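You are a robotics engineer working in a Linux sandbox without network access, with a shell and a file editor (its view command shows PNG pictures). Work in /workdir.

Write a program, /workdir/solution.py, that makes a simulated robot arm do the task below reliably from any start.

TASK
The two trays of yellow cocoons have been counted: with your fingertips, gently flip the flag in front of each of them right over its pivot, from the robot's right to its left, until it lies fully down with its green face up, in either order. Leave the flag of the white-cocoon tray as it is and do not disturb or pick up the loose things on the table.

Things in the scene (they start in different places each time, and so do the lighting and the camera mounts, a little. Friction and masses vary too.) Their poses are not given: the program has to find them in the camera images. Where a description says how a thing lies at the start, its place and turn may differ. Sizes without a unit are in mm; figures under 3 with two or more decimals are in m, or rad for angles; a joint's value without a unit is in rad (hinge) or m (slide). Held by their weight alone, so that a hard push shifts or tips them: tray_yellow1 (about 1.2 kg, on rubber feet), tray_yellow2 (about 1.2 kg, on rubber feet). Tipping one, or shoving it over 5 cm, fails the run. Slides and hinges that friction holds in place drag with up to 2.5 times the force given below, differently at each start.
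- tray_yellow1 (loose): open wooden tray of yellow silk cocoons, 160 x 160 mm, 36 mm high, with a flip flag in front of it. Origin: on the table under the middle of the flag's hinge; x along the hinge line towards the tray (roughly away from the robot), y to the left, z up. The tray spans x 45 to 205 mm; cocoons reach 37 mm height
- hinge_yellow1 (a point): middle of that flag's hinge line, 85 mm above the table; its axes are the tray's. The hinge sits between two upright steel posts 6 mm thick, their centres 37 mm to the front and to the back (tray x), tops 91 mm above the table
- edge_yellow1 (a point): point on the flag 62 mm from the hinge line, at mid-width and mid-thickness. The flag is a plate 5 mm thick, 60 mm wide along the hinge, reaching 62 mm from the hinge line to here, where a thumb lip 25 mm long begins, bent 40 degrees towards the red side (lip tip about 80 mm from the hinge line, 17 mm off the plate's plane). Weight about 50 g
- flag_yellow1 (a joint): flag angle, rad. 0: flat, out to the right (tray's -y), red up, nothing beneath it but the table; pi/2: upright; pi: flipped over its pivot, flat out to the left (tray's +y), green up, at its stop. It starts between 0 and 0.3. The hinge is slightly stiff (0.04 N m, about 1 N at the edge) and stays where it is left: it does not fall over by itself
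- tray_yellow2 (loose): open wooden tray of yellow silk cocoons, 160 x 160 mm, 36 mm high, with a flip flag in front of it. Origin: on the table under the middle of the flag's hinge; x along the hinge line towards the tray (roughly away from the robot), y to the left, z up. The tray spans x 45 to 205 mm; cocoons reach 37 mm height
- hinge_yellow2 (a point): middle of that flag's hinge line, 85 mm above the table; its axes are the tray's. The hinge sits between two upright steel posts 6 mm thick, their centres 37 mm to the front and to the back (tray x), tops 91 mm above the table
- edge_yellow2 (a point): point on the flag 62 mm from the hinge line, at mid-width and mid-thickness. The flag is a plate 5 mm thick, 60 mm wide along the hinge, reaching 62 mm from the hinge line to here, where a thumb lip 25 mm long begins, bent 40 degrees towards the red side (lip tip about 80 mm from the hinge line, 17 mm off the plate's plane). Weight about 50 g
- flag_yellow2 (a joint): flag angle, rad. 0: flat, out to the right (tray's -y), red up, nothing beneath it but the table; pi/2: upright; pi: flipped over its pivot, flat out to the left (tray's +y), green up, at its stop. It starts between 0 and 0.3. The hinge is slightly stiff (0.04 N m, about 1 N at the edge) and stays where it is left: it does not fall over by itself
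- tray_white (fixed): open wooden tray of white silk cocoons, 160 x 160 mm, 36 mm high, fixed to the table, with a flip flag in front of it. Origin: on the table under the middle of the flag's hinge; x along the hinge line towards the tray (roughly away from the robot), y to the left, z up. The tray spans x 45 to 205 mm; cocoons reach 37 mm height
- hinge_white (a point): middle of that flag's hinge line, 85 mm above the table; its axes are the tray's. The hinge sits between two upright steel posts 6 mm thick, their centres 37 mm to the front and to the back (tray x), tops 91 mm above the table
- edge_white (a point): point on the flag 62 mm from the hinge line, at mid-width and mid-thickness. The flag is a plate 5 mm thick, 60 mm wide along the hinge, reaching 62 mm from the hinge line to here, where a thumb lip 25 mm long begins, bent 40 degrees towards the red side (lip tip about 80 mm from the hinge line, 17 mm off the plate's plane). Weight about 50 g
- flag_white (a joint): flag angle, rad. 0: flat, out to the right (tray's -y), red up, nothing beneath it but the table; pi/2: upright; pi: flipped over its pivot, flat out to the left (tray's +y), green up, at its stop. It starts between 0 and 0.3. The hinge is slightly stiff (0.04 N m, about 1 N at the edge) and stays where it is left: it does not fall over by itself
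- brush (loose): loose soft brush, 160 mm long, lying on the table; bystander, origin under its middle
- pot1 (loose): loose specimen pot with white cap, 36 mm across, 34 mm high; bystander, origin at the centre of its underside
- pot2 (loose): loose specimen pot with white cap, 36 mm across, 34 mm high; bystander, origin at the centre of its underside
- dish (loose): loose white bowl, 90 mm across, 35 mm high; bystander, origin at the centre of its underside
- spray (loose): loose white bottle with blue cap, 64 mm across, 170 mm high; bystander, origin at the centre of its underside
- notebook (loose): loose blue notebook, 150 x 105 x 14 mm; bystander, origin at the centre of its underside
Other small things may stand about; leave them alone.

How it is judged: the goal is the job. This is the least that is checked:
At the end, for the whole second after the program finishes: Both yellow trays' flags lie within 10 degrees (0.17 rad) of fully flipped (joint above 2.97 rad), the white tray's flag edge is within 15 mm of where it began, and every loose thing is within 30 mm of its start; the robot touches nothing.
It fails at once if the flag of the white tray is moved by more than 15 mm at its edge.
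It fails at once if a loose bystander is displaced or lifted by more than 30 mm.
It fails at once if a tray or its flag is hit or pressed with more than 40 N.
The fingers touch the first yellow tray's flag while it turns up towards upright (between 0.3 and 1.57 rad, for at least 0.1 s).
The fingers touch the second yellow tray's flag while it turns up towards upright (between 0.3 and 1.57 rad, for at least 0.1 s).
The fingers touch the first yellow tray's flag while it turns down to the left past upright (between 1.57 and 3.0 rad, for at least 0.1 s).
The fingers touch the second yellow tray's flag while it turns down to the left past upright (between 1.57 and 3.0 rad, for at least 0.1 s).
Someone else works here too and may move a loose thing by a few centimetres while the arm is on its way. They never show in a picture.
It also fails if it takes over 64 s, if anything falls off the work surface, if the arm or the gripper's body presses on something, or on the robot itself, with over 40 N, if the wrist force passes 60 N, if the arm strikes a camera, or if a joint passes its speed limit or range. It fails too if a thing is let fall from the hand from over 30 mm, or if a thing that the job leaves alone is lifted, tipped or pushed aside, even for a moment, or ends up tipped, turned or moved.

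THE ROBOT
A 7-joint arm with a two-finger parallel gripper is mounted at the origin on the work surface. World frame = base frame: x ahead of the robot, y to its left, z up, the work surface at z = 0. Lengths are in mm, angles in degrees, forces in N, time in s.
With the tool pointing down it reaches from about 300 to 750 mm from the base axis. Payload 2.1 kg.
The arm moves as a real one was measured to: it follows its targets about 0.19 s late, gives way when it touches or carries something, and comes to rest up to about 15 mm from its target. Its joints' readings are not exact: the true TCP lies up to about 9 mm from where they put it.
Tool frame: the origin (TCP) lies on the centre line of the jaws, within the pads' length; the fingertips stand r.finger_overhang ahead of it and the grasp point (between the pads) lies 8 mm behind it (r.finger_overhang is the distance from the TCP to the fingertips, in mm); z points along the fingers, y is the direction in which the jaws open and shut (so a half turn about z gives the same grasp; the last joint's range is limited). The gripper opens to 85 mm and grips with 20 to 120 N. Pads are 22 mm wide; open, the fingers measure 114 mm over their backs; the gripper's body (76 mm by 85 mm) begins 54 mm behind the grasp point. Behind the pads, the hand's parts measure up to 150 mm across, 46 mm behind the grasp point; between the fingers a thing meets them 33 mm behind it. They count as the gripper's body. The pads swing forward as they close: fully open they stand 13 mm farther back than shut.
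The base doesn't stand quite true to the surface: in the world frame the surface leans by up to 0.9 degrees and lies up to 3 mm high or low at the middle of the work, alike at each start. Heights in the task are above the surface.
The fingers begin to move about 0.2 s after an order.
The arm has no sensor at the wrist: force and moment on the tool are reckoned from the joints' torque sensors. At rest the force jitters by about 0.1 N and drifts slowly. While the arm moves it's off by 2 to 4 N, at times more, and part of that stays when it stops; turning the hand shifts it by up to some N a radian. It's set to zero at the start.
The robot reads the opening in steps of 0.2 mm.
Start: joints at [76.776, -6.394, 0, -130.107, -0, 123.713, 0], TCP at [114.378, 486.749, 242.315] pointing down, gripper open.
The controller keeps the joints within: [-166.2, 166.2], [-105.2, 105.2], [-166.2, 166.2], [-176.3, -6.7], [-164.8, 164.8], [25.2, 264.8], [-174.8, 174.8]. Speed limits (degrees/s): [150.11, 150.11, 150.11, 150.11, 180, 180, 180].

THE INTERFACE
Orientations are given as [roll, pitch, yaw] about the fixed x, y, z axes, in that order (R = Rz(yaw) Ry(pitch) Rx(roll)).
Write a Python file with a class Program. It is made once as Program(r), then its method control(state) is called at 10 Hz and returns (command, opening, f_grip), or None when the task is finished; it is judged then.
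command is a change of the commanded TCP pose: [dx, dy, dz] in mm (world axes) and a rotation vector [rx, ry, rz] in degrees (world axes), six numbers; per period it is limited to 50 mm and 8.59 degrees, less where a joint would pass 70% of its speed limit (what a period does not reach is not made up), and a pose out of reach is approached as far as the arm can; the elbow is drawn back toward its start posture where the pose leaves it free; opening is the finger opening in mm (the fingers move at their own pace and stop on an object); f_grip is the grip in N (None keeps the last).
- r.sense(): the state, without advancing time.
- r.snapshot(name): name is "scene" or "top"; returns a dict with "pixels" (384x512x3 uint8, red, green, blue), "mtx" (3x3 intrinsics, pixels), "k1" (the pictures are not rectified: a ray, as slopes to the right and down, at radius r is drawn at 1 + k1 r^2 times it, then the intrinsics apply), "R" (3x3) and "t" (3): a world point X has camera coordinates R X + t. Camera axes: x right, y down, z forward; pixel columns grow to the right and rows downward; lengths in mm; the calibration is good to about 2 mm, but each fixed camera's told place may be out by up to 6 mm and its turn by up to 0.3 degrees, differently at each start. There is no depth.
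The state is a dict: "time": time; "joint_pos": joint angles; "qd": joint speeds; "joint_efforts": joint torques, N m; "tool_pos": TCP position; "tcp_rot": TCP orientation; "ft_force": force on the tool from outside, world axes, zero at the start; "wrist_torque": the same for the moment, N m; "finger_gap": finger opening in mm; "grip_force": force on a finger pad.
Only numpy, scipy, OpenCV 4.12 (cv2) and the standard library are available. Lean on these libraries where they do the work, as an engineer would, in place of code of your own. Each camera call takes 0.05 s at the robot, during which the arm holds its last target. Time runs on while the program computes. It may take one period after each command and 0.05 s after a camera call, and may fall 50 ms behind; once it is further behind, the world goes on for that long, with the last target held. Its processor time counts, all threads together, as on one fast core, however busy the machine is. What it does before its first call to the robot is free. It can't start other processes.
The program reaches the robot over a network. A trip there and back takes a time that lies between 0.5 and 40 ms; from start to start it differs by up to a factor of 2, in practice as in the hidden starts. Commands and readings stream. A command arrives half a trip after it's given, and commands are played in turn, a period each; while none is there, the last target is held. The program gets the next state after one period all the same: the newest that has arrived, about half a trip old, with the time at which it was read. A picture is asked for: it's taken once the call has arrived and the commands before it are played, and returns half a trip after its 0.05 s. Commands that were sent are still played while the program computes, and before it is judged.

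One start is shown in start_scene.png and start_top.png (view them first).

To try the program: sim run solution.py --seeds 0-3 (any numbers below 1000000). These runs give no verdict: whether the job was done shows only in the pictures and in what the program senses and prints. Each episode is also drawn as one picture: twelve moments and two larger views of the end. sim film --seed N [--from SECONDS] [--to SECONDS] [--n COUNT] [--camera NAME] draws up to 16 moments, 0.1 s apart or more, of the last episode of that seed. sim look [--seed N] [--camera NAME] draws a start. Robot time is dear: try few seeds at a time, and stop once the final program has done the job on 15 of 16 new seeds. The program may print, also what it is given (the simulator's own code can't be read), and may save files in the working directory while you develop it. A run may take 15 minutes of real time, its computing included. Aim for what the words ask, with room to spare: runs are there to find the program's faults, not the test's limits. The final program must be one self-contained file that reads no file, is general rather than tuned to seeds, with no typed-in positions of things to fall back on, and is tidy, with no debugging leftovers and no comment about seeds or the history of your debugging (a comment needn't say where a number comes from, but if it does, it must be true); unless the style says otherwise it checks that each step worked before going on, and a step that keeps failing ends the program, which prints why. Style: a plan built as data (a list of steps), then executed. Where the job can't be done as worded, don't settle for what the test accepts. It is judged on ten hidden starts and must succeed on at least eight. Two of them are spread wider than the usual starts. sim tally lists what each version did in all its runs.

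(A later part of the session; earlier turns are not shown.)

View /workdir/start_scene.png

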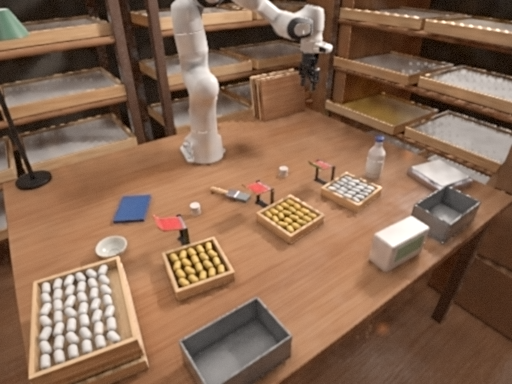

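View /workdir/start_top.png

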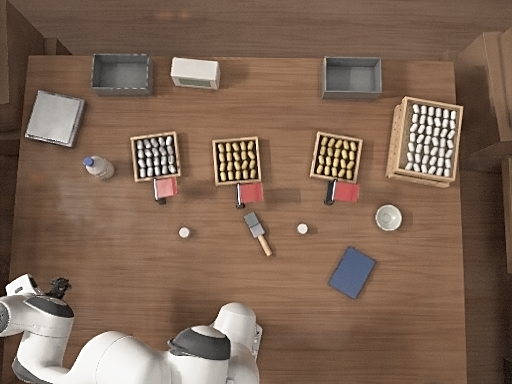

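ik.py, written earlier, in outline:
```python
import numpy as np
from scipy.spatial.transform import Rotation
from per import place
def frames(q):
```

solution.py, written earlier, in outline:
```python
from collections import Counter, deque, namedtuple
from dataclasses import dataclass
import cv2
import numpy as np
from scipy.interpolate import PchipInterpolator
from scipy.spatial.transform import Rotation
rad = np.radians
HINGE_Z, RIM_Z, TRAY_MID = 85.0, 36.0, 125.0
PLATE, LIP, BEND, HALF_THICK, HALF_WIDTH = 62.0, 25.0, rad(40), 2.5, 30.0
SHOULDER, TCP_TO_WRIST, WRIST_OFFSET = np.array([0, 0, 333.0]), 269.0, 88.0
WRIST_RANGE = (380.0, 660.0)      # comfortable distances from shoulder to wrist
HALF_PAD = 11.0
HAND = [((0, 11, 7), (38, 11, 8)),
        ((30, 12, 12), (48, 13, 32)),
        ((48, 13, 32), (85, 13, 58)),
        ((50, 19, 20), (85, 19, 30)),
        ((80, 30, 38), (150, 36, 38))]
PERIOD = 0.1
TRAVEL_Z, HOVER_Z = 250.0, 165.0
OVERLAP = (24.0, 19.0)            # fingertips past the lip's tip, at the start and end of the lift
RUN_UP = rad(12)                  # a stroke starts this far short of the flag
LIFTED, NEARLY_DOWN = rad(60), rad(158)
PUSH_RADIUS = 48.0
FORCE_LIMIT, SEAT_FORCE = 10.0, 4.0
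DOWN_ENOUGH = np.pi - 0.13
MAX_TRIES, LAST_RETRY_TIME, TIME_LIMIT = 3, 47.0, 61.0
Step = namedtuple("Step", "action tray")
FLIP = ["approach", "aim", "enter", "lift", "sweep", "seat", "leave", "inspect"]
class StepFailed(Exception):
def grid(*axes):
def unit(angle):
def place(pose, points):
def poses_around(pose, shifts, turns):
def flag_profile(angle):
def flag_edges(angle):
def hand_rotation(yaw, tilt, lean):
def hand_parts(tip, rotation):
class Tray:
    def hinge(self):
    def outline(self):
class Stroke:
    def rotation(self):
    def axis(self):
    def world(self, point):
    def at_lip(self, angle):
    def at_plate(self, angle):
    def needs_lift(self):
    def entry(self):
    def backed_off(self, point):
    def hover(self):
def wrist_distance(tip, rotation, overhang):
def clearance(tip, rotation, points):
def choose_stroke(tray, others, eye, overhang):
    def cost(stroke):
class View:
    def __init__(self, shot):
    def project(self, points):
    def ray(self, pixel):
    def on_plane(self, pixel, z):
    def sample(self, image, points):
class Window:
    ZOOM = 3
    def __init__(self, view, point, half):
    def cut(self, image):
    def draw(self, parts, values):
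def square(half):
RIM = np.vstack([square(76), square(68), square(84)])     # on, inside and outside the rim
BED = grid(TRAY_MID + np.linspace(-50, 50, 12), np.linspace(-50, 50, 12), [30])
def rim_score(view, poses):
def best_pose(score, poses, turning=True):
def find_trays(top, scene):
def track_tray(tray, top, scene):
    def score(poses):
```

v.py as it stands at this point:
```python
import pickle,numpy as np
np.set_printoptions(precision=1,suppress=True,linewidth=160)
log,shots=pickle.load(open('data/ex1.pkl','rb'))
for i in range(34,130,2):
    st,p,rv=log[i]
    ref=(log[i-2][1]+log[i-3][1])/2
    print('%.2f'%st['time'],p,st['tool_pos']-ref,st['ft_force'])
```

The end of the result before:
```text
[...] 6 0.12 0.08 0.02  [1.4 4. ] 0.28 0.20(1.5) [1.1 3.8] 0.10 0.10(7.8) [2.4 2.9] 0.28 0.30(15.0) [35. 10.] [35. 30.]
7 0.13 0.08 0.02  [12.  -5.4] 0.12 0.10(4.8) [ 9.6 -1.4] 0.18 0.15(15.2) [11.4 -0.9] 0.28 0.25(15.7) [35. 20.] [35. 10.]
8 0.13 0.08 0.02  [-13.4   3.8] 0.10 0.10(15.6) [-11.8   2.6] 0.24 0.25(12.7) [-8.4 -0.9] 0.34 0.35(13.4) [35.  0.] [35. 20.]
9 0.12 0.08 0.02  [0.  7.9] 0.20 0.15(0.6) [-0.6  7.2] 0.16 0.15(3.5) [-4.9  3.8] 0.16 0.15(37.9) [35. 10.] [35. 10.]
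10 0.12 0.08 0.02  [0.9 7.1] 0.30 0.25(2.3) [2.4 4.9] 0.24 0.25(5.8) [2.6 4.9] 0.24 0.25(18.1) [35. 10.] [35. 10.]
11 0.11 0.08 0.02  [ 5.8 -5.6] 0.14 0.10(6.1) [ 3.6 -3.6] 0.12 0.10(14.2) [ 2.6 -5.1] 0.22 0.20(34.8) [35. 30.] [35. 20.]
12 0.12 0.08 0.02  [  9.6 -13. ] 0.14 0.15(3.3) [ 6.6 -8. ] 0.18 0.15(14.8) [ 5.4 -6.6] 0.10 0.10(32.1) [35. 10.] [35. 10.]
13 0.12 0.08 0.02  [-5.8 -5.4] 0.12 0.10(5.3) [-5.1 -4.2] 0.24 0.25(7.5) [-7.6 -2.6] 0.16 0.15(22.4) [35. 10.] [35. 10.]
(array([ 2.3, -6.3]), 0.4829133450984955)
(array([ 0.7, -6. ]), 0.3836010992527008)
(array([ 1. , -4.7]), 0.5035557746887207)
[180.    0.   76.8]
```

```bash
cd /workdir; sed -i '/arch = max/d' solution.py; cat > ov.py <<'E'
from solution import *
import pickle,sys
def tile(c,st,empty):
    R=Rotation.from_euler('xyz',st['tcp_rot'],degrees=True);tip=st['tool_pos']+R.apply([0,0,11])
    v=View(c);off,m=find_fingers(v,empty,tip,R)
    Z=Window.ZOOM;Window.ZOOM=7
    w=Window(v,tip,28);d=w.draw(hand_parts(tip,R),[1]*9);w.corner=w.corner+off
    im=np.clip(w.cut(v.rgb)[...,::-1]*1.2,0,255).astype(np.uint8).copy();Window.ZOOM=Z
    cv2.drawContours(im,cv2.findContours(d.astype(np.uint8),cv2.RETR_LIST,cv2.CHAIN_APPROX_NONE)[0],-1,(0,255,0),1)
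    cv2.putText(im,'%.1f %.1f m%.2f'%(*off,m),(5,380),0,.7,(255,255,255),2)
    return im
T=[]
if len(sys.argv)==1:
    log,shots=pickle.load(open('data/ex1.pkl','rb'))
    T=[tile(s['scene'],s['state'],View(shots[0]['scene'])) for s in shots[1:]]
for a in sys.argv[1:]:
    L=pickle.load(open(f'data/r{a}.pkl','rb'));S=[s for s in L['shots'] if s[0]=='scene']
    T+=[tile(s[1],s[2],View(S[0][1])) for s in S[1:] if s[3]=='aim']
while len(T)%4:T.append(T[0]*0)
cv2.imwrite('a.png',np.vstack([np.hstack(T[i:i+4]) for i in range(0,len(T),4)]))
E
python3 ov.py
```

View /workdir/a.png

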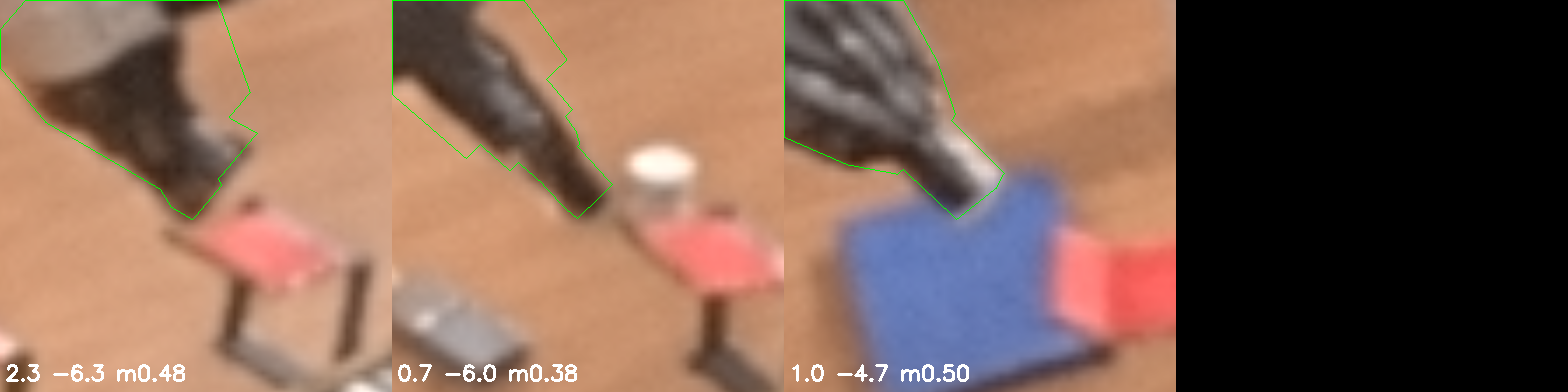

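```bash
cd /workdir; cat solution.py dev_tail.py > dev.py; sim run dev.py --seeds 0
```

```text
seed 0: ran (28.15 s, 0.2 s of it while the program computed)
  peaks (forces smoothed over 0.04 s; joint_speed as a share of its limit): {'wrist_N': 7.24, 'joint_speed': 0.28}
  printed:
        choose_stroke ('middle', array([529.3,  74.2,  -3.4]), array([35., 10.]), 0.24)
        track_tray (array([0., 0., 0.]), 0.97)
        find_fingers (array([ 1.3, -5.7]), 0.42)
        locate_hinge [  3.3 -12.   -5.9]
        track_tray (array([0., 0., 0.]), 0.78)
         enter F2.4 e12 lift F3.6 e15 sweep F4.3 e14 seat F2.5 e3 dz-0.2 leave F6.0 e24 angle 3.14 t 19.1
        choose_stroke ('right', array([ 470.8, -338.9,  -20.5]), array([35.,  0.]), 0.04)
    approach failed at the right tray: the hand stays 81 mm from its target
    review failed at the right tray: the hand stays 79 mm from its target
    review failed at the right tray: the hand stays 80 mm from its target
    Stopped: out of tries or time for the right flag.
        q [ -60.   -8.  -31. -136.   -0.   93.    0.] [ 77.  24.  10. -95.  61. 143.  61.]  leave F1.8 e82
        saved 0
seed 0 drawn, picture: /workdir/pics/film_16_0.png
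1 run
```

```bash
cd /workdir; cat > lg.py <<'E'
import pickle,numpy as np,sys
np.set_printoptions(precision=1,suppress=True,linewidth=160)
L=pickle.load(open(f'data/r{sys.argv[1]}.pkl','rb'))
for t in L['ticks']:
    if float(sys.argv[2])<t['st']['time']<float(sys.argv[3]):
        print('%.2f'%t['st']['time'],t['step'],t['ref'],'err',t['tip']-t['ref'],'trim',t['trim'],'F',t['st']['ft_force'])
E
python3 lg.py 0 4 19; sim film --seed 0 --from 7 --to 18 --n 12
```

```text
4.01 approach [523.4 -26.2 183.2] err [-3.3  4.7  7.7] trim [ 3.4 -0.1 -5. ] F [-1.1 -6.9 -2.4]
4.11 approach [523.4 -26.2 173.1] err [-3.1  3.5  3.5] trim [ 4.1 -0.8 -5.7] F [-0.8 -7.9 -2.5]
4.21 approach [523.4 -26.2 167. ] err [-3.1  2.1 -2.3] trim [ 4.7 -1.2 -5.2] F [-0.3 -7.  -3.4]
4.31 approach [523.4 -26.2 165. ] err [-3.5  1.1 -8. ] trim [ 5.4 -1.4 -3.6] F [-0.6 -7.7 -4.4]
4.41 approach [523.4 -26.2 165. ] err [ -3.8   0.5 -10.9] trim [ 6.1 -1.5 -1.4] F [-1.9 -7.7 -4.3]
4.51 approach [523.4 -26.2 165. ] err [ -3.1   0.1 -10.4] trim [ 6.7 -1.5  0.6] F [-1.6 -7.9 -3. ]
4.61 approach [523.4 -26.2 165. ] err [-1.2 -0.5 -8.9] trim [ 7.  -1.4  2.4] F [-2.2 -7.4 -3.1]
4.71 approach [523.4 -26.2 165. ] err [ 0.7 -0.8 -7.3] trim [ 6.8 -1.3  3.9] F [-1.6 -7.3 -2.6]
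4.81 approach [523.4 -26.2 165. ] err [ 2.4 -0.9 -5.9] trim [ 6.4 -1.1  5.1] F [-1.9 -7.5 -3.4]
4.91 approach [523.4 -26.2 165. ] err [ 3.6 -0.9 -4.9] trim [ 5.6 -0.9  6.1] F [-1.7 -7.6 -3.7]
5.01 approach [523.4 -26.2 165. ] err [ 4.3 -0.7 -4.2] trim [ 4.8 -0.8  6.9] F [-2.  -7.6 -4.2]
5.11 approach [523.4 -26.2 165. ] err [ 4.6 -0.5 -3.5] trim [ 3.9 -0.7  7.6] F [-2.1 -7.7 -3.8]
5.21 approach [523.4 -26.2 165. ] err [ 4.9 -0.4 -2.5] trim [ 2.9 -0.6  8.1] F [-2.3 -8.3 -3.1]
5.31 approach [523.4 -26.2 165. ] err [ 5.3 -0.3 -1.3] trim [ 1.8 -0.5  8.4] F [-1.1 -7.8 -3.8]
5.41 approach [523.4 -26.2 165. ] err [ 5.7 -0.4 -0.2] trim [ 0.7 -0.5  8.4] F [-1.3 -7.5 -3.3]
5.51 approach [523.4 -26.2 165. ] err [ 6.  -0.4  0.8] trim [-0.5 -0.4  8.3] F [-1.2 -7.9 -3.8]
5.61 enter [523.4 -26.2 165. ] err [ 5.7 -0.5  1.7] trim [-1.6 -0.3  7.9] F [-1.4 -7.7 -3.5]
5.83 enter [523.4 -26.2 165. ] err [ 5.  -0.4  1.7] trim [-2.6 -0.2  7.6] F [-1.  -7.5 -3.7]
5.92 enter [523.5 -26.4 164. ] err [ 4.1 -0.1  2.3] trim [-3.5 -0.2  7.1] F [-0.4 -7.9 -3.3]
6.03 enter [523.7 -27.  160.8] err [2.4 0.8 4. ] trim [-3.9 -0.3  6.3] F [-0.8 -6.9 -3. ]
6.12 enter [523.9 -28.  155.7] err [-0.4  1.7  6.8] trim [-3.8 -0.7  4.9] F [-0.4 -7.1 -3.5]
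6.22 enter [524.3 -29.2 149.4] err [-3.5  2.   9.5] trim [-3.1 -1.1  3.1] F [-0.4 -8.3 -2.7]
6.33 enter [524.6 -30.4 143.2] err [-6.1  1.5 10.4] trim [-1.9 -1.4  1. ] F [-1.  -6.6 -1.9]
6.42 enter [524.9 -31.6 137. ] err [-7.6  0.8  9.7] trim [-0.4 -1.5 -1. ] F [-1.8 -7.3 -1.5]
6.53 enter [525.3 -32.7 130.7] err [-8.2  0.4  7.7] trim [ 1.2 -1.6 -2.5] F [-0.9 -8.1 -2.5]
6.62 enter [525.6 -33.9 124.5] err [-9.   0.4  4.6] trim [ 3.  -1.7 -3.4] F [-1.4 -7.3 -1.9]
6.72 enter [525.9 -35.1 118.3] err [-9.5  0.7  1.6] trim [ 4.9 -1.8 -3.8] F [-0.8 -6.9 -3. ]
6.83 enter [526.3 -36.3 112. ] err [-9.1  0.9 -0.3] trim [ 6.8 -2.  -3.7] F [-1.3 -7.2 -2.9]
6.92 enter [526.5 -37.3 106.9] err [-7.6  0.8 -1.8] trim [ 8.3 -2.2 -3.3] F [-1.4 -6.9 -2.1]
7.03 enter [526.7 -37.9 103.7] err [-5.6  0.4 -3.6] trim [ 9.4 -2.3 -2.6] F [-1.5 -8.2 -3.7]
7.12 enter [526.8 -37.8 102.2] err [-3.4 -0.3 -4.7] trim [10.1 -2.2 -1.7] F [-1.9 -6.9 -2. ]
7.22 enter [526.9 -36.7 100.7] err [-1.2 -1.  -4.3] trim [10.3 -2.  -0.8] F [-1.1 -7.1 -2.7]
7.33 enter [527.  -35.   98.2] err [ 0.4 -1.6 -2.5] trim [10.2 -1.7 -0.3] F [-1.1 -8.4 -3.1]
7.42 enter [527.1 -32.9  95.3] err [ 1.4 -1.6 -0.7] trim [10.  -1.4 -0.2] F [-1.2 -8.3 -3.3]
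7.53 enter [527.2 -30.8  92.3] err [ 2.1 -1.2  0.6] trim [ 9.5 -1.1 -0.3] F [-0.1 -7.8 -2.4]
7.62 enter [527.3 -28.8  89.3] err [ 2.8 -0.8  1.3] trim [ 9.  -0.9 -0.6] F [-0.3 -7.3 -3.1]
7.72 enter [527.4 -26.7  86.3] err [ 3.3 -0.5  1.5] trim [ 8.3 -0.8 -0.9] F [-0.6 -7.3 -3.4]
7.83 enter [527.6 -24.6  83.3] err [ 3.7 -0.4  1.5] trim [ 7.6 -0.8 -1.2] F [-0.9 -8.  -2.5]
7.92 enter [527.7 -22.5  80.4] err [ 4.  -0.4  1.2] trim [ 6.8 -0.7 -1.4] F [-0.4 -8.  -3.1]
8.03 enter [527.8 -20.4  77.4] err [ 4.2 -0.5  0.9] trim [ 6.  -0.6 -1.6] F [-1.  -7.6 -2.1]
8.12 enter [527.9 -18.3  74.4] err [ 4.2 -0.6  0.6] trim [ 5.1 -0.5 -1.7] F [-0.8 -7.3 -2.1]
8.22 enter [528.  -16.6  71.9] err [ 3.8 -0.4 -0.1] trim [ 4.4 -0.4 -1.7] F [-1.6 -7.9 -1.8]
8.32 enter [528.1 -15.6  70.4] err [ 3.1  0.1 -1.1] trim [ 3.7 -0.4 -1.5] F [-1.5 -8.6 -1.3]
8.43 enter [528.1 -15.2  69.9] err [ 2.4  0.5 -2. ] trim [ 3.3 -0.5 -1.1] F [-1.5 -8.1 -1.9]
8.53 enter [528.1 -15.2  69.9] err [ 1.9  0.7 -2.4] trim [ 2.9 -0.7 -0.6] F [-1.1 -8.1 -2. ]
8.62 enter [528.1 -15.2  69.9] err [ 1.8  0.4 -2.5] trim [ 2.5 -0.8 -0.1] F [-1.1 -8.1 -2.2]
8.72 lift [528.1 -15.2  69.9] err [ 1.8  0.2 -2.4] trim [ 2.2 -0.8  0.4] F [-1.  -7.9 -2.1]
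8.82 lift [528.1 -15.2  69.9] err [ 1.8  0.  -2.3] trim [ 1.8 -0.8  0.8] F [-1.  -7.6 -2.4]
8.93 lift [528.1 -15.1  70.8] err [ 1.9 -0.1 -3. ] trim [ 1.5 -0.8  1.4] F [-0.9 -7.6 -2.2]
9.03 lift [528.1 -14.6  73.2] err [ 1.9 -0.2 -5.2] trim [ 1.1 -0.7  2.5] F [-1.7 -8.3 -2.6]
9.12 lift [528.2 -13.7  77.3] err [ 2.5 -0.6 -8. ] trim [ 0.6 -0.6  4.1] F [-1.7 -8.1 -3. ]
9.22 lift [528.3 -12.3  82.1] err [ 4.1 -1.3 -9.4] trim [-0.3 -0.3  5.9] F [-2.  -8.1 -2.8]
9.32 lift [528.4 -10.9  86.9] err [ 5.8 -1.8 -8.9] trim [-1.4  0.   7.7] F [-0.8 -7.3 -3.4]
9.43 lift [528.5  -9.4  91.6] err [ 7.2 -2.  -7.3] trim [-2.9  0.4  9.2] F [-2.  -8.3 -3.9]
9.53 lift [528.5  -7.9  96.4] err [ 7.5 -2.2 -5.4] trim [-4.4  0.9 10.2] F [-0.3 -8.1 -5. ]
9.62 lift [528.6  -6.2 101.1] err [ 6.8 -2.9 -4.4] trim [-5.7  1.4 11.1] F [-0.3 -8.3 -4.8]
9.72 lift [528.8  -4.1 105.6] err [ 5.8 -3.9 -3.6] trim [-6.9  2.2 11.8] F [ 0.1 -9.4 -4.9]
9.82 lift [528.9  -1.7 110. ] err [ 4.8 -4.5 -2.7] trim [-7.9  3.1 12.4] F [ 0.3 -8.9 -4.1]
9.93 lift [529.1   1.  114.2] err [ 3.8 -4.8 -1.6] trim [-8.6  4.1 12.7] F [-0.1 -9.4 -3. ]
10.03 lift [529.2   4.  118.2] err [ 2.9 -4.8 -0.3] trim [-9.2  5.  12.8] F [-1.3 -8.8 -5.1]
10.12 lift [529.4   7.4 121.9] err [ 1.9 -4.8  0.9] trim [-9.6  6.  12.6] F [ 0.8 -7.7 -3.8]
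10.22 lift [529.6  10.9 125.4] err [ 1.1 -4.7  1.8] trim [-9.8  6.9 12.2] F [ -0.  -10.1  -4.7]
10.32 lift [529.9  14.8 128.6] err [ 0.5 -4.5  2.4] trim [-9.9  7.8 11.7] F [ 0.2 -9.5 -3.2]
10.43 lift [530.1  18.1 131. ] err [ 0.1 -3.5  3.3] trim [-9.9  8.5 11.1] F [ 0.5 -9.  -3.4]
10.53 lift [530.2  20.2 132.4] err [-0.1 -1.8  4.4] trim [-9.9  8.9 10.2] F [-0.3 -9.2 -3.3]
10.62 lift [530.2  20.1 132.5] err [-0.4  0.5  5.5] trim [-9.8  8.8  9.1] F [ 0.6 -9.4 -2.3]
10.72 lift [530.   17.7 131.3] err [-0.7  3.   6.5] trim [-9.7  8.2  7.8] F [ 0.5 -9.8 -1.1]
10.82 lift [529.9  15.5 129.1] err [-1.5  5.2  8. ] trim [-9.4  7.2  6.2] F [-0.  -9.3 -0.8]
10.93 lift [529.9  14.8 126. ] err [-3.5  5.8  9.4] trim [-8.7  6.   4.3] F [-0.2 -8.8 -2. ]
11.03 lift [529.9  15.  122.3] err [-5.9  5.6 10.6] trim [-7.5  4.9  2.2] F [ 0.1 -9.1 -1.7]
11.12 lift [529.9  15.7 118.2] err [-7.8  4.8 11.2] trim [-5.9  3.9 -0.1] F [-1.1 -9.6 -1.1]
11.22 lift [530.   16.9 113.6] err [-9.3  3.3 10.8] trim [-4.1  3.2 -2.2] F [-1.2 -9.7 -0.9]
11.32 sweep [530.1  18.5 109.4] err [-11.    2.3   8.4] trim [-1.9  2.8 -3.9] F [-1.7 -8.3 -3.2]
11.43 sweep [530.2  19.8 106.7] err [-12.8   1.8   3.2] trim [ 0.7  2.4 -4.5] F [-0.6 -7.9 -3.3]
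11.53 sweep [530.2  20.6 106.4] err [-13.5   1.4  -2.6] trim [ 3.4  2.2 -4. ] F [-1.3 -7.1 -2.7]
11.62 sweep [530.3  21.9 108.3] err [-12.1   0.7  -6.7] trim [ 5.8  2.  -2.7] F [-1.7 -7.3 -2.5]
11.72 sweep [530.4  24.2 111.2] err [-8.9 -0.6 -8.2] trim [ 7.6  2.1 -1.1] F [-0.5 -7.9 -3.2]
11.82 sweep [530.6  27.2 114.4] err [-4.8 -2.  -8.2] trim [8.6 2.5 0.6] F [-1.  -7.8 -3.6]
11.93 sweep [530.8  30.5 117.4] err [-0.8 -2.5 -7.9] trim [8.7 3.  2.2] F [-1.3 -8.6 -4. ]
12.03 sweep [531.   34.1 120. ] err [ 1.  -3.3 -8.9] trim [8.5 3.7 3.9] F [ -3.1 -11.   -4.3]
12.12 sweep [531.2  37.9 122.3] err [ 1.8 -4.7 -9.9] trim [8.2 4.6 5.9] F [ -2.7 -10.4  -4. ]
12.22 sweep [531.5  41.9 124.2] err [ 2.2 -5.1 -9.9] trim [7.7 5.6 7.9] F [-3.1 -9.6 -4.8]
12.32 sweep [531.7  46.  125.8] err [ 2.6 -4.1 -8.9] trim [7.2 6.5 9.7] F [-2.7 -8.5 -5.1]
12.43 sweep [532.   50.3 127. ] err [ 3.1 -2.6 -7.2] trim [ 6.6  7.  11.1] F [ -1.5 -10.   -5.9]
12.53 sweep [532.2  54.7 127.7] err [ 4.  -1.5 -4.5] trim [ 5.8  7.3 12. ] F [-1.  -9.7 -5. ]
12.62 sweep [532.5  59.1 128.1] err [ 4.8 -0.8 -1.4] trim [ 4.8  7.5 12.3] F [-1.5 -9.6 -5.1]
12.72 sweep [532.7  63.6 128. ] err [ 5.4 -0.5  1.6] trim [ 3.8  7.6 12. ] F [-1.  -9.6 -4.1]
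12.82 sweep [533.   68.  127.6] err [ 5.8 -0.5  3.7] trim [ 2.6  7.7 11.2] F [-0.1 -9.8 -3.8]
12.93 sweep [533.2  72.3 126.8] err [ 5.7 -0.9  4.7] trim [ 1.4  7.8 10.3] F [ -0.2 -10.7  -3.4]
13.03 sweep [533.5  76.6 125.5] err [ 5.5 -1.3  5.3] trim [0.4 8.1 9.2] F [  0.  -10.6  -2.9]
13.12 sweep [533.7  80.7 123.9] err [ 5.  -1.3  5.9] trim [-0.6  8.3  8.1] F [  0.  -10.   -2.3]
13.22 sweep [534.   84.7 121.9] err [ 4.1 -0.9  6.6] trim [-1.5  8.5  6.8] F [  0.3 -10.5  -2.6]
13.32 sweep [534.2  88.5 119.6] err [ 2.9 -0.3  7.3] trim [-2.   8.6  5.3] F [ -1.  -10.6  -2. ]
13.43 sweep [534.4  92.  116.9] err [1.4 0.4 8.2] trim [-2.3  8.5  3.6] F [-0.9 -8.7 -2.2]
13.53 sweep [534.6  95.3 114. ] err [-0.2  1.1  9. ] trim [-2.3  8.3  1.8] F [-0.6 -8.5 -1.4]
13.62 sweep [534.8  98.4 110.7] err [-1.2  1.8  9.4] trim [-2.   7.9 -0. ] F [  0.7 -10.4  -2. ]
13.72 sweep [534.9 101.1 107.3] err [-1.7  2.6  9.1] trim [-1.7  7.4 -1.9] F [ 1.1 -8.5 -1.7]
13.82 sweep [535.1 103.3 104.2] err [-2.2  3.5  7.8] trim [-1.3  6.7 -3.4] F [ 0.3 -8.  -0.7]
13.93 sweep [535.1 104.4 102.3] err [-2.8  4.4  5.6] trim [-0.7  5.8 -4.5] F [-0.3 -7.7 -0.1]
14.03 sweep [535.2 104.8 101.7] err [-3.4  5.   3.2] trim [-0.   4.8 -5.2] F [ 0.1 -6.8 -0.6]
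14.12 sweep [535.2 104.8 101.7] err [-4.   5.2  1.2] trim [ 0.8  3.8 -5.4] F [-0.1 -6.6 -0.1]
14.22 sweep [535.2 104.8 101.7] err [-4.4  5.2  0.1] trim [ 1.7  2.7 -5.4] F [-0.4 -6.5  0.1]
14.32 sweep [535.2 104.8 101.7] err [-4.3  5.3 -0.3] trim [ 2.5  1.7 -5.4] F [-0.8 -6.7  0.1]
14.43 sweep [535.2 104.8 101.7] err [-4.2  5.3 -0.6] trim [ 3.4  0.6 -5.3] F [-1.2 -6.8  0.2]
14.53 sweep [535.2 104.8 101.7] err [-4.1  5.4 -0.8] trim [ 4.2 -0.5 -5.1] F [-1.7 -6.9  0.4]
14.62 sweep [535.2 104.8 101.7] err [-4.   5.4 -1. ] trim [ 5.  -1.6 -4.9] F [-2.1 -7.2 -0.2]
14.72 sweep [535.2 104.8 101.7] err [-3.8  5.1 -1.3] trim [ 5.8 -2.6 -4.7] F [-2.5 -6.8 -0.4]
14.82 sweep [535.2 104.8 101.7] err [-3.3  4.4 -1.5] trim [ 6.4 -3.5 -4.4] F [-2.  -6.9 -0.7]
14.93 sweep [535.2 104.8 101.7] err [-2.6  3.  -1.8] trim [ 6.9 -4.1 -4. ] F [-1.4 -7.2 -1.7]
15.03 seat [535.2 104.8 101.7] err [-1.6  1.5 -2.2] trim [ 6.9 -4.1 -4. ] F [-1.9 -6.7 -1.6]
15.12 seat [535.2 104.8 101.7] err [-0.7  0.3 -2.5] trim [ 6.9 -4.1 -4. ] F [-2.8 -7.  -1.2]
15.22 seat [535.2 104.8 101. ] err [-0.3 -0.2 -2.2] trim [ 6.9 -4.1 -4. ] F [-3.4 -7.1  0.4]
15.32 seat [535.2 104.8  99.6] err [-0.3 -0.2 -1. ] trim [ 6.9 -4.1 -4. ] F [-2.9 -6.7  0.5]
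15.43 seat [535.2 104.8  98.2] err [-0.3 -0.2  0.1] trim [ 6.9 -4.1 -4. ] F [-2.7 -6.7  0.3]
15.53 seat [535.2 104.8  96.8] err [-0.3 -0.1  0.9] trim [ 6.9 -4.1 -4. ] F [-2.8 -6.9  0.1]
15.62 seat [535.2 104.8  95.4] err [-0.2 -0.   1.3] trim [ 6.9 -4.1 -4. ] F [-1.3 -6.7  0.3]
15.72 seat [535.2 104.8  94. ] err [-0.2  0.1  1.5] trim [ 6.9 -4.1 -4. ] F [-0.3 -5.6  0.3]
15.82 seat [535.2 104.8  92.6] err [-0.1  0.2  1.6] trim [ 6.9 -4.1 -4. ] F [-1.4 -5.8 -0.2]
15.93 seat [535.2 104.8  91.2] err [-0.1  0.4  1.7] trim [ 6.9 -4.1 -4. ] F [-1.4 -4.6 -0.2]
16.02 seat [535.2 104.8  89.8] err [-0.1  0.6  1.8] trim [ 6.9 -4.1 -4. ] F [-1.1 -5.2  0.2]
16.12 seat [535.2 104.8  88.4] err [-0.1  0.8  1.9] trim [ 6.9 -4.1 -4. ] F [-1.4 -5.1  0.1]
16.23 seat [535.2 104.8  87. ] err [-0.1  1.   2. ] trim [ 6.9 -4.1 -4. ] F [-0.9 -5.5  0.4]
16.32 leave [535.2 104.8  85.6] err [-0.1  1.1  2.1] trim [ 6.9 -4.3 -4.4] F [-2.5 -5.5  3.2]
16.43 leave [535.2 104.8  84.2] err [0.1 1.2 3.5] trim [ 6.9 -4.5 -5.1] F [-4.9 -6.8  4.1]
16.52 leave [535.1 103.5  84.9] err [0.2 2.4 2.8] trim [ 6.9 -5.  -5.7] F [-4.7 -6.2  4. ]
16.62 leave [534.8  99.4  89.2] err [ 0.6  6.1 -1.4] trim [ 6.7 -6.2 -5.4] F [-5.2 -3.1  3.1]
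16.73 leave [534.4  92.7  96.4] err [ 2.1 10.1 -8.1] trim [ 6.3 -8.3 -3.8] F [-1.7 -5.3 -3. ]
16.82 leave [534.   86.  105.3] err [  5.1   5.8 -15.8] trim [ 5.3 -9.4 -0.6] F [-0.4 -6.7 -3. ]
16.93 leave [533.8  82.6 114.6] err [  7.7  -2.5 -20.5] trim [ 3.8 -8.9  3.5] F [-0.5 -8.4 -4.2]
17.02 leave [533.8  81.9 124.2] err [  9.   -8.9 -21. ] trim [ 2.  -7.1  7.6] F [-1.4 -7.5 -2.7]
17.12 leave [533.8  81.9 134. ] err [ 10.1 -10.9 -17.7] trim [-0.  -4.9 11.2] F [-1.6 -8.4 -3.4]
17.23 leave [533.8  81.9 144. ] err [ 11.2  -9.4 -12. ] trim [-2.3 -3.  13.6] F [-1.  -8.8 -3.5]
17.32 leave [533.8  81.9 154.2] err [11.8 -6.8 -5.7] trim [-4.6 -1.7 14.7] F [-0.7 -8.3 -3.5]
17.43 leave [533.8  81.9 164.6] err [11.1 -4.3 -0.5] trim [-6.9 -0.8 14.8] F [-1.1 -8.  -3. ]
17.52 leave [533.8  81.9 175.2] err [ 9.1 -2.4  2.8] trim [-8.7 -0.3 14.3] F [-1.4 -7.4 -4.2]
17.62 leave [533.8  81.9 186.1] err [ 6.4 -1.3  4.2] trim [-9.9 -0.1 13.5] F [-1.6 -7.4 -4.3]
17.73 leave [533.8  81.9 197.1] err [ 3.7 -1.   4.2] trim [-10.7   0.1  12.6] F [-1.1 -6.6 -3.8]
17.82 leave [533.8  81.9 208.4] err [ 1.4 -1.   3.5] trim [-11.    0.3  11.9] F [-1.2 -6.9 -3.1]
17.93 leave [533.8  81.9 220. ] err [-0.7 -1.   2. ] trim [-10.8   0.5  11.5] F [-0.3 -8.  -3.1]
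18.02 leave [533.8  81.9 231.8] err [-3.1 -1.   0. ] trim [-10.2   0.7  11.5] F [ 0.3 -7.8 -3.1]
18.12 review [533.8  81.9 241.8] err [-5.1 -0.8 -0.5] trim [-9.2  0.9 11.6] F [-0.6 -7.1 -3.6]
18.23 review [533.8  81.9 247.9] err [-6.2 -0.5  1.4] trim [-7.9  1.  11.3] F [-1.7 -8.4 -3.4]
18.32 review [533.8  81.9 250. ] err [-6.5 -0.3  4.3] trim [-6.6  1.1 10.5] F [-0.7 -9.1 -3. ]
18.43 review [533.8  81.9 250. ] err [-6.3 -0.2  5.6] trim [-5.4  1.1  9.3] F [-0.6 -8.8 -3.2]
18.52 review [533.8  81.9 250. ] err [-6.4  0.1  5.7] trim [-4.1  1.1  8.2] F [-0.5 -8.8 -2.6]
18.62 review [533.8  81.9 250. ] err [-6.4  0.3  5.8] trim [-2.8  1.   7. ] F [-0.8 -8.4 -3.2]
18.73 review [533.8  81.9 250. ] err [-6.5  0.5  5.6] trim [-1.5  0.9  5.9] F [-1.2 -8.5 -3.2]
18.82 review [533.8  81.9 250. ] err [-6.5  0.6  4.8] trim [-0.2  0.8  4.9] F [-1.2 -8.  -3.2]
18.93 review [533.8  81.9 250. ] err [-6.2  0.7  3.8] trim [1.  0.6 4.2] F [-0.1 -8.7 -2.7]
picture: /workdir/pics/part_0_0.png
```

View /workdir/pics/part_0_0.png

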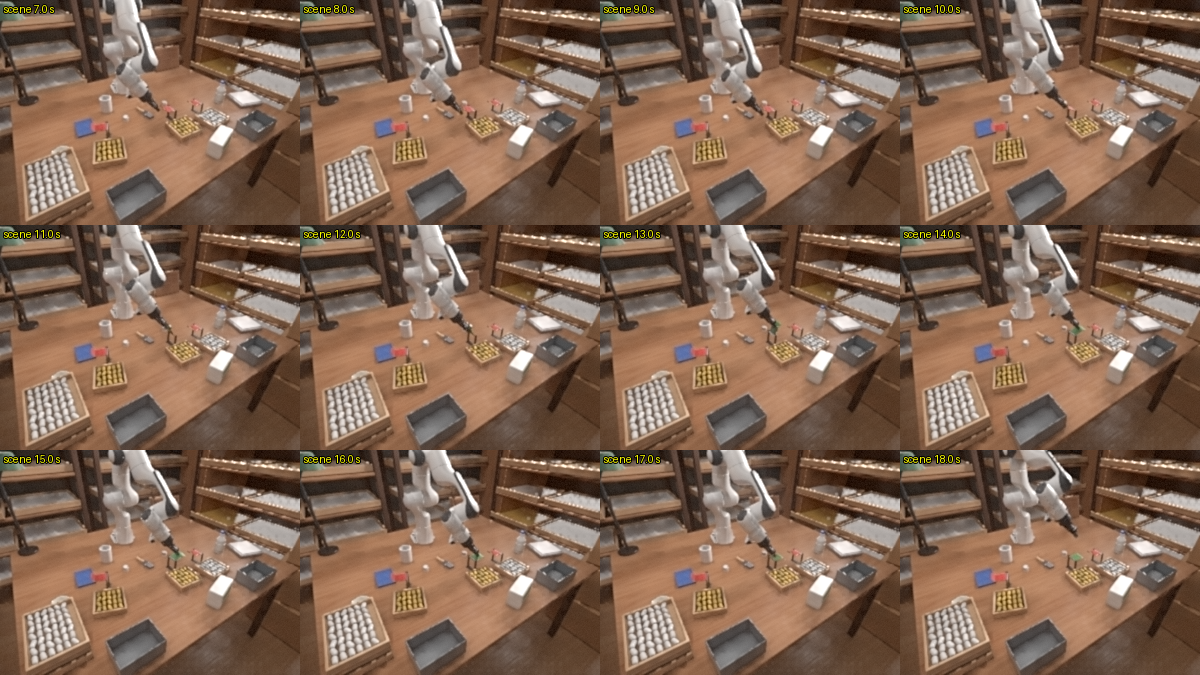

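```bash
cd /workdir; cat > ident.py <<'E'
import pickle,numpy as np
from ik import *
np.set_printoptions(precision=2,suppress=True,linewidth=170)
log,shots=pickle.load(open('data/ex1.pkl','rb'))
def jac(q):
    F=frames(q);T=F[-1];x=T[:3,3]+L*T[:3,2]
    return np.array([np.r_[np.cross(f[:3,2],x-f[:3,3]),f[:3,2]] for f in F]).T,x,T[:3,:3]
# joint error implied by pose error, joint 3 taken as exact
for i in range(36,175,2):
    st=log[i][0];q=np.radians(st['joint_pos']);J,x,R=jac(q)
    p=(log[i-1][1]+log[i-2][1])/2;Rc=Rotation.from_rotvec([log[i-1][2],log[i-2][2]]).mean()
    e=np.r_[p-x,(Rc*Rotation.from_matrix(R).inv()).as_rotvec()]
    k=[0,1,3,4,5,6]
    print('%.1f'%st['time'],np.degrees(np.linalg.solve(J[:,k],e)),st['qd'][k].round(0))
E
python3 ident.py
```

```text
3.8 [-1.24  3.98  3.52  2.7  -3.39 -2.71] [-32.  29.  25.  19. -22. -25.]
4.0 [-0.93  2.4   2.62  1.92 -2.78 -1.79] [-27.  15.  15.   6. -10. -10.]
4.2 [-0.51  1.    1.56  1.27 -2.01 -1.16] [-19.   3.   3.   0.   0.  -1.]
4.4 [-0.34  1.09  0.87  1.44 -0.65 -1.44] [-18.   3.  -0.   1.   0.  -4.]
4.6 [-0.06  1.18  0.11  1.8   0.88 -1.82] [-18.  10.  -1.   6.   6.  -9.]
4.8 [ 0.03  0.81 -0.17  1.82  1.13 -1.82] [-16.  11.  -2.   6.  10. -10.]
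5.0 [ 0.01  0.25 -0.23  1.65  1.03 -1.59] [-14.   7.  -1.   2.   7.  -5.]
5.2 [ 0.02 -0.32 -0.36  1.18  0.92 -1.23] [-12.   0.   0.   0.   3.  -0.]
5.4 [ 0.07 -0.61 -0.44  0.45  0.86 -0.84] [-11.  -0.   0.   0.   3.  -0.]
5.6 [ 0.1  -0.84 -0.52 -0.23  0.82 -0.48] [-10.  -0.   0.   0.   2.   0.]
5.8 [ 0.11 -1.04 -0.59 -0.64  0.8  -0.14] [-9.  0. -0. -2.  2. -0.]
6.1 [ 0.16 -1.28 -0.66 -0.81  0.8   0.32] [-6. -1. -0. -3.  0. -0.]
6.3 [ 0.07 -1.82 -0.59 -1.18  0.24  1.35] [-7. -7. -0. -7.  0.  6.]
6.5 [-0.13 -1.97 -0.33 -1.48 -1.13  1.78] [ -6. -12.   1.  -9.  -1.  11.]
6.7 [-0.28 -1.61 -0.03 -1.5  -1.73  1.74] [ -6. -12.   3.  -8.  -8.  11.]
6.9 [-0.24 -1.05  0.2  -1.36 -1.68  1.55] [-6. -8.  2. -5. -6.  7.]
7.1 [-0.2  -0.62  0.27 -1.17 -1.49  1.27] [-5. -1. -0. -1. -0.  1.]
7.3 [-0.27 -1.   -0.3  -1.05 -1.1   1.01] [-6. -0.  0. -0.  0.  0.]
7.5 [-0.27 -1.79 -1.35 -0.9  -0.41  0.42] [-7. -2. -2. -0. -0.  0.]
7.7 [-0.19 -2.29 -2.08 -0.64  0.5  -0.41] [-7. -5. -6. -0. -0. -2.]
7.9 [-0.08 -2.42 -2.47 -0.27  1.44 -0.79] [-8. -7. -9.  0.  3. -5.]
8.1 [-0.08 -2.43 -2.59  0.21  1.69 -1.  ] [ -8.  -8. -11.   0.   5.  -7.]
8.3 [-0.2  -2.44 -2.59  0.77  1.7  -1.22] [ -9.  -8. -11.   0.   6.  -7.]
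8.5 [-0.35 -2.4  -2.53  1.15  1.63 -1.42] [ -9.  -7. -10.   3.   6.  -8.]
8.7 [-0.42 -2.32 -2.41  1.21  1.56 -1.47] [-8. -7. -9.  4.  5. -9.]
8.9 [-0.4  -2.23 -2.26  1.22  1.52 -1.45] [-7. -6. -8.  4.  4. -9.]
9.1 [-0.38 -2.12 -2.1   1.21  1.47 -1.43] [-7. -5. -7.  4.  3. -8.]
9.3 [-0.35 -2.   -1.94  1.2   1.41 -1.41] [-6. -4. -5.  3.  3. -8.]
9.5 [-0.31 -1.89 -1.79  1.18  1.36 -1.37] [-5. -3. -4.  3.  2. -6.]
9.7 [-0.25 -1.79 -1.65  1.15  1.32 -1.31] [-4. -2. -3.  2.  1. -4.]
9.9 [-0.18 -1.7  -1.53  1.11  1.28 -1.23] [-3. -1. -2.  1.  0. -3.]
10.1 [-0.03 -1.53 -1.44  1.07  1.33 -1.17] [-1. -0. -2.  2.  1. -2.]
10.3 [ 0.14 -0.4  -1.05  1.31  1.63 -1.57] [-0.  1. -6.  7.  6. -9.]
10.5 [ 0.3   0.82 -0.4   1.59  1.78 -1.92] [ -0.  10.  -5.  12.  10. -14.]
10.7 [ 0.22  0.94 -0.08  1.68  1.58 -1.99] [ -1.  14.  -2.  12.   9. -15.]
10.9 [ 0.15  0.44 -0.06  1.58  1.33 -1.76] [ -3.  11.   0.   8.   6. -10.]
11.1 [ 0.13 -0.16 -0.05  1.3   1.08 -1.3 ] [-3.  2. -0.  1.  1. -2.]
11.3 [ 0.14 -0.22 -0.06  1.21  1.03 -1.19] [-3.  0.  0.  0.  0. -0.]
11.5 [ 0.14 -0.23 -0.07  1.16  1.03 -1.16] [-3.  0.  0.  0.  0. -0.]
11.7 [ 0.14 -0.23 -0.07  1.12  1.03 -1.14] [-3.  0. -0. -0.  0.  0.]
12.1 [ 0.13 -0.37 -0.08  0.95  0.96 -0.96] [-2. -0. -0.  0. -0.  0.]
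12.3 [-0.03 -1.58 -0.28 -0.35  0.13  0.63] [-2. -4.  1.  0. -0.  0.]
12.5 [-0.31 -2.4  -0.39 -1.68 -1.31  2.06] [ -1. -12.   2. -10.  -5.  13.]
12.7 [-0.43 -2.12 -0.28 -1.82 -1.64  2.1 ] [ -2. -14.   2. -10. -10.  15.]
12.9 [-0.39 -1.39  0.01 -1.65 -1.55  1.8 ] [-1. -9.  1. -7. -6.  9.]
13.1 [-0.39 -0.75  0.19 -1.4  -1.39  1.38] [-1. -2. -0. -2. -1.  2.]
13.3 [-0.84 -0.67  0.28 -1.32 -1.62  0.98] [-5.  0. -0. -2. -1. -0.]
13.5 [-1.31 -0.52  0.55 -1.23 -1.97  0.24] [-7.  0.  0. -4. -4. -0.]
13.7 [-1.46 -0.13  0.88 -1.1  -2.1  -0.55] [-9.  0.  2. -5. -7. -4.]
13.9 [-1.5   0.6   1.39 -1.06 -2.14 -0.81] [-11.   1.   4.  -5.  -9.  -6.]
14.1 [-1.51  1.21  1.88 -1.04 -2.23 -0.89] [-13.   6.   8.  -5. -10.  -7.]
14.3 [-1.51  1.51  2.24 -1.03 -2.34 -0.87] [-15.   9.  12.  -4. -10.  -7.]
14.5 [-1.48  1.74  2.56 -1.02 -2.43 -0.81] [-16.  12.  16.  -3. -11.  -7.]
14.7 [-1.41  1.96  2.87 -0.99 -2.51 -0.75] [-17.  14.  18.  -2. -11.  -6.]
14.9 [-1.32  2.13  3.13 -0.95 -2.56 -0.68] [-18.  15.  21.  -2. -11.  -4.]
15.1 [-1.22  2.21  3.3  -0.92 -2.57 -0.59] [-17.  16.  22.  -1. -10.  -3.]
15.3 [-1.01  2.19  3.37 -0.82 -2.52 -0.5 ] [-15.  15.  21.  -1. -10.  -2.]
15.5 [-0.77  2.07  3.29 -0.69 -2.42 -0.42] [-15.  13.  19.  -2.  -8.  -0.]
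15.7 [-0.64  1.79  3.03 -0.68 -2.3  -0.19] [-14.  11.  15.  -2.  -5.  -0.]
15.9 [-0.47  1.37  2.57 -0.72 -2.11  0.16] [-11.   6.   9.  -2.  -2.   0.]
16.1 [-0.28  0.92  1.92 -0.74 -1.76  0.42] [-8.  2.  2. -2. -0.  0.]
16.3 [-0.17  1.03  1.26 -0.51 -0.42 -0.12] [-7.  5.  0. -1. -0.  0.]
16.5 [-0.03  0.9   0.34 -0.23  0.96 -1.07] [-7. 10. -0. -0.  9. -4.]
16.7 [-0.01  0.46 -0.12 -0.09  1.17 -1.26] [-6. 11. -2.  0. 11. -6.]
16.9 [-0.04  0.04 -0.19 -0.12  1.04 -1.12] [-6.  7. -1. -0.  7. -4.]
17.1 [-0.05 -0.35 -0.27 -0.31  0.88 -0.88] [-6.  1. -0. -2.  2.  0.]
17.3 [-0.03 -0.38 -0.32 -0.38  0.87 -0.6 ] [-5.  0. -0. -2.  1. -0.]
17.5 [ 0.   -0.38 -0.37 -0.4   0.92 -0.35] [-5. -0.  0. -2.  1. -0.]
17.7 [ 0.02 -0.38 -0.41 -0.42  0.96 -0.12] [-4. -0. -0. -2.  1.  0.]
18.0 [ 0.05 -0.46 -0.44 -0.47  0.96  0.2 ] [-2.  0. -0. -1. -0. -0.]
```

```bash
cd /workdir; cat > simc.py <<'E'
import pickle,numpy as np
from ik import frames,L
np.set_printoptions(precision=1,suppress=True,linewidth=170)
T=pickle.load(open('data/r0.pkl','rb'))['ticks']
T=[t for t in T if 3.5<t['st']['time']<15.1]
q=np.radians(T[60]['st']['joint_pos']);F=frames(q);x=F[-1][:3,3]+(L+11)*F[-1][:3,2]
J=np.array([np.r_[np.cross(f[:3,2],x-f[:3,3]),f[:3,2]*1000] for f in F]).T;Ji=np.linalg.pinv(J)[:,:3];Jp=J[:3]
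ref=np.array([t['ref'] for t in T]);meas=np.array([t['tip']-t['ref'] for t in T])
b=np.radians([.35,.45,.35,.4,1.1,1.0,1.1])
def sim(ki,kp,ff=0,d=10,tau=.12,slow=1):
    r=np.array([np.interp(np.arange(0,len(ref)-1,1/slow),np.arange(len(ref)),c) for c in ref.T]).T;r=r-r[0]
    qq=np.zeros(7);hist=[np.zeros(7)]*30;tr=np.zeros(3);E=[];dirn=np.zeros(3);qc0=np.zeros(7)
    for k in range(len(r)):
        e=(r[max(k-2,0)]+r[max(k-3,0)])/2-Jp@qq;E.append(-e);tr+=ki*e
        v=r[k]-r[max(k-1,0)]
        if np.linalg.norm(v)>.3:dirn=v/np.linalg.norm(v)
        qc=Ji@(r[k]+tr+kp*e+ff*dirn)
        for i in range(10):
            hist.append(qc0+(qc-qc0)*(i+1)/10);u=hist[-d]-qq
            qq=qq+np.sign(u)*np.maximum(abs(u)-b,0)*.01/tau
        qc0=qc
    return np.array(E)
for d in(5,10,15):
  for tau in (.08,.12,.16):
    E=sim(.2,0,0,d,tau);print(d,tau,np.sqrt(((E[2:]-meas[:len(E)-2])**2).mean()),np.sqrt((meas**2).mean()))
for ki,kp,ff in((.2,0,0),(0,0,0),(.05,0,0),(.1,0,0),(.05,.5,0),(.1,.5,0),(.1,.8,0),(.2,.8,0),(.05,.8,0),(.05,.5,3),(.05,0,4),(.1,.8,2),(.1,1.2,0)):
    E=sim(ki,kp,ff);print(ki,kp,ff,np.sqrt((E**2).mean(0)),abs(E).max(0))
E
python3 simc.py
```

```text
5 0.08 4.332715245435059 4.637987317825395
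5 0.12 3.740718230113225 4.637987317825395
5 0.16 3.239375733408232 4.637987317825395
10 0.08 3.5786245743040794 4.637987317825395
10 0.12 2.9873702835369516 4.637987317825395
10 0.16 2.7014115413225603 4.637987317825395
15 0.08 2.776763917475392 4.637987317825395
15 0.12 2.8055716249545894 4.637987317825395
15 0.16 3.306288386760321 4.637987317825395
0.2 0 0 [2.8 2.7 3.8] [9.2 7.2 8.7]
0 0 0 [4.7 5.6 3.7] [ 6.7 12.1  7.2]
0.05 0 0 [3.8 3.3 3.7] [8.3 8.1 7.9]
0.1 0 0 [3.2 2.8 3.8] [7.1 6.8 8.2]
0.05 0.5 0 [2.9 2.6 2.7] [5.9 6.4 6.1]
0.1 0.5 0 [2.6 2.3 2.7] [7.6 5.3 6.5]
0.1 0.8 0 [2.2 2.1 2.2] [6.1 4.8 6. ]
0.2 0.8 0 [1.8 1.9 2.2] [6.  6.3 6. ]
0.05 0.8 0 [2.5 2.3 2.3] [5.2 5.7 5.5]
0.05 0.5 3 [2.9 2.3 1.8] [5.7 6.  4.4]
0.05 0 4 [3.7 2.9 2.1] [8.1 7.5 4.4]
0.1 0.8 2 [2.2 2.  1.8] [5.  5.3 4.6]
0.1 1.2 0 [1.8 1.8 2. ] [4.8 4.5 5.3]
```

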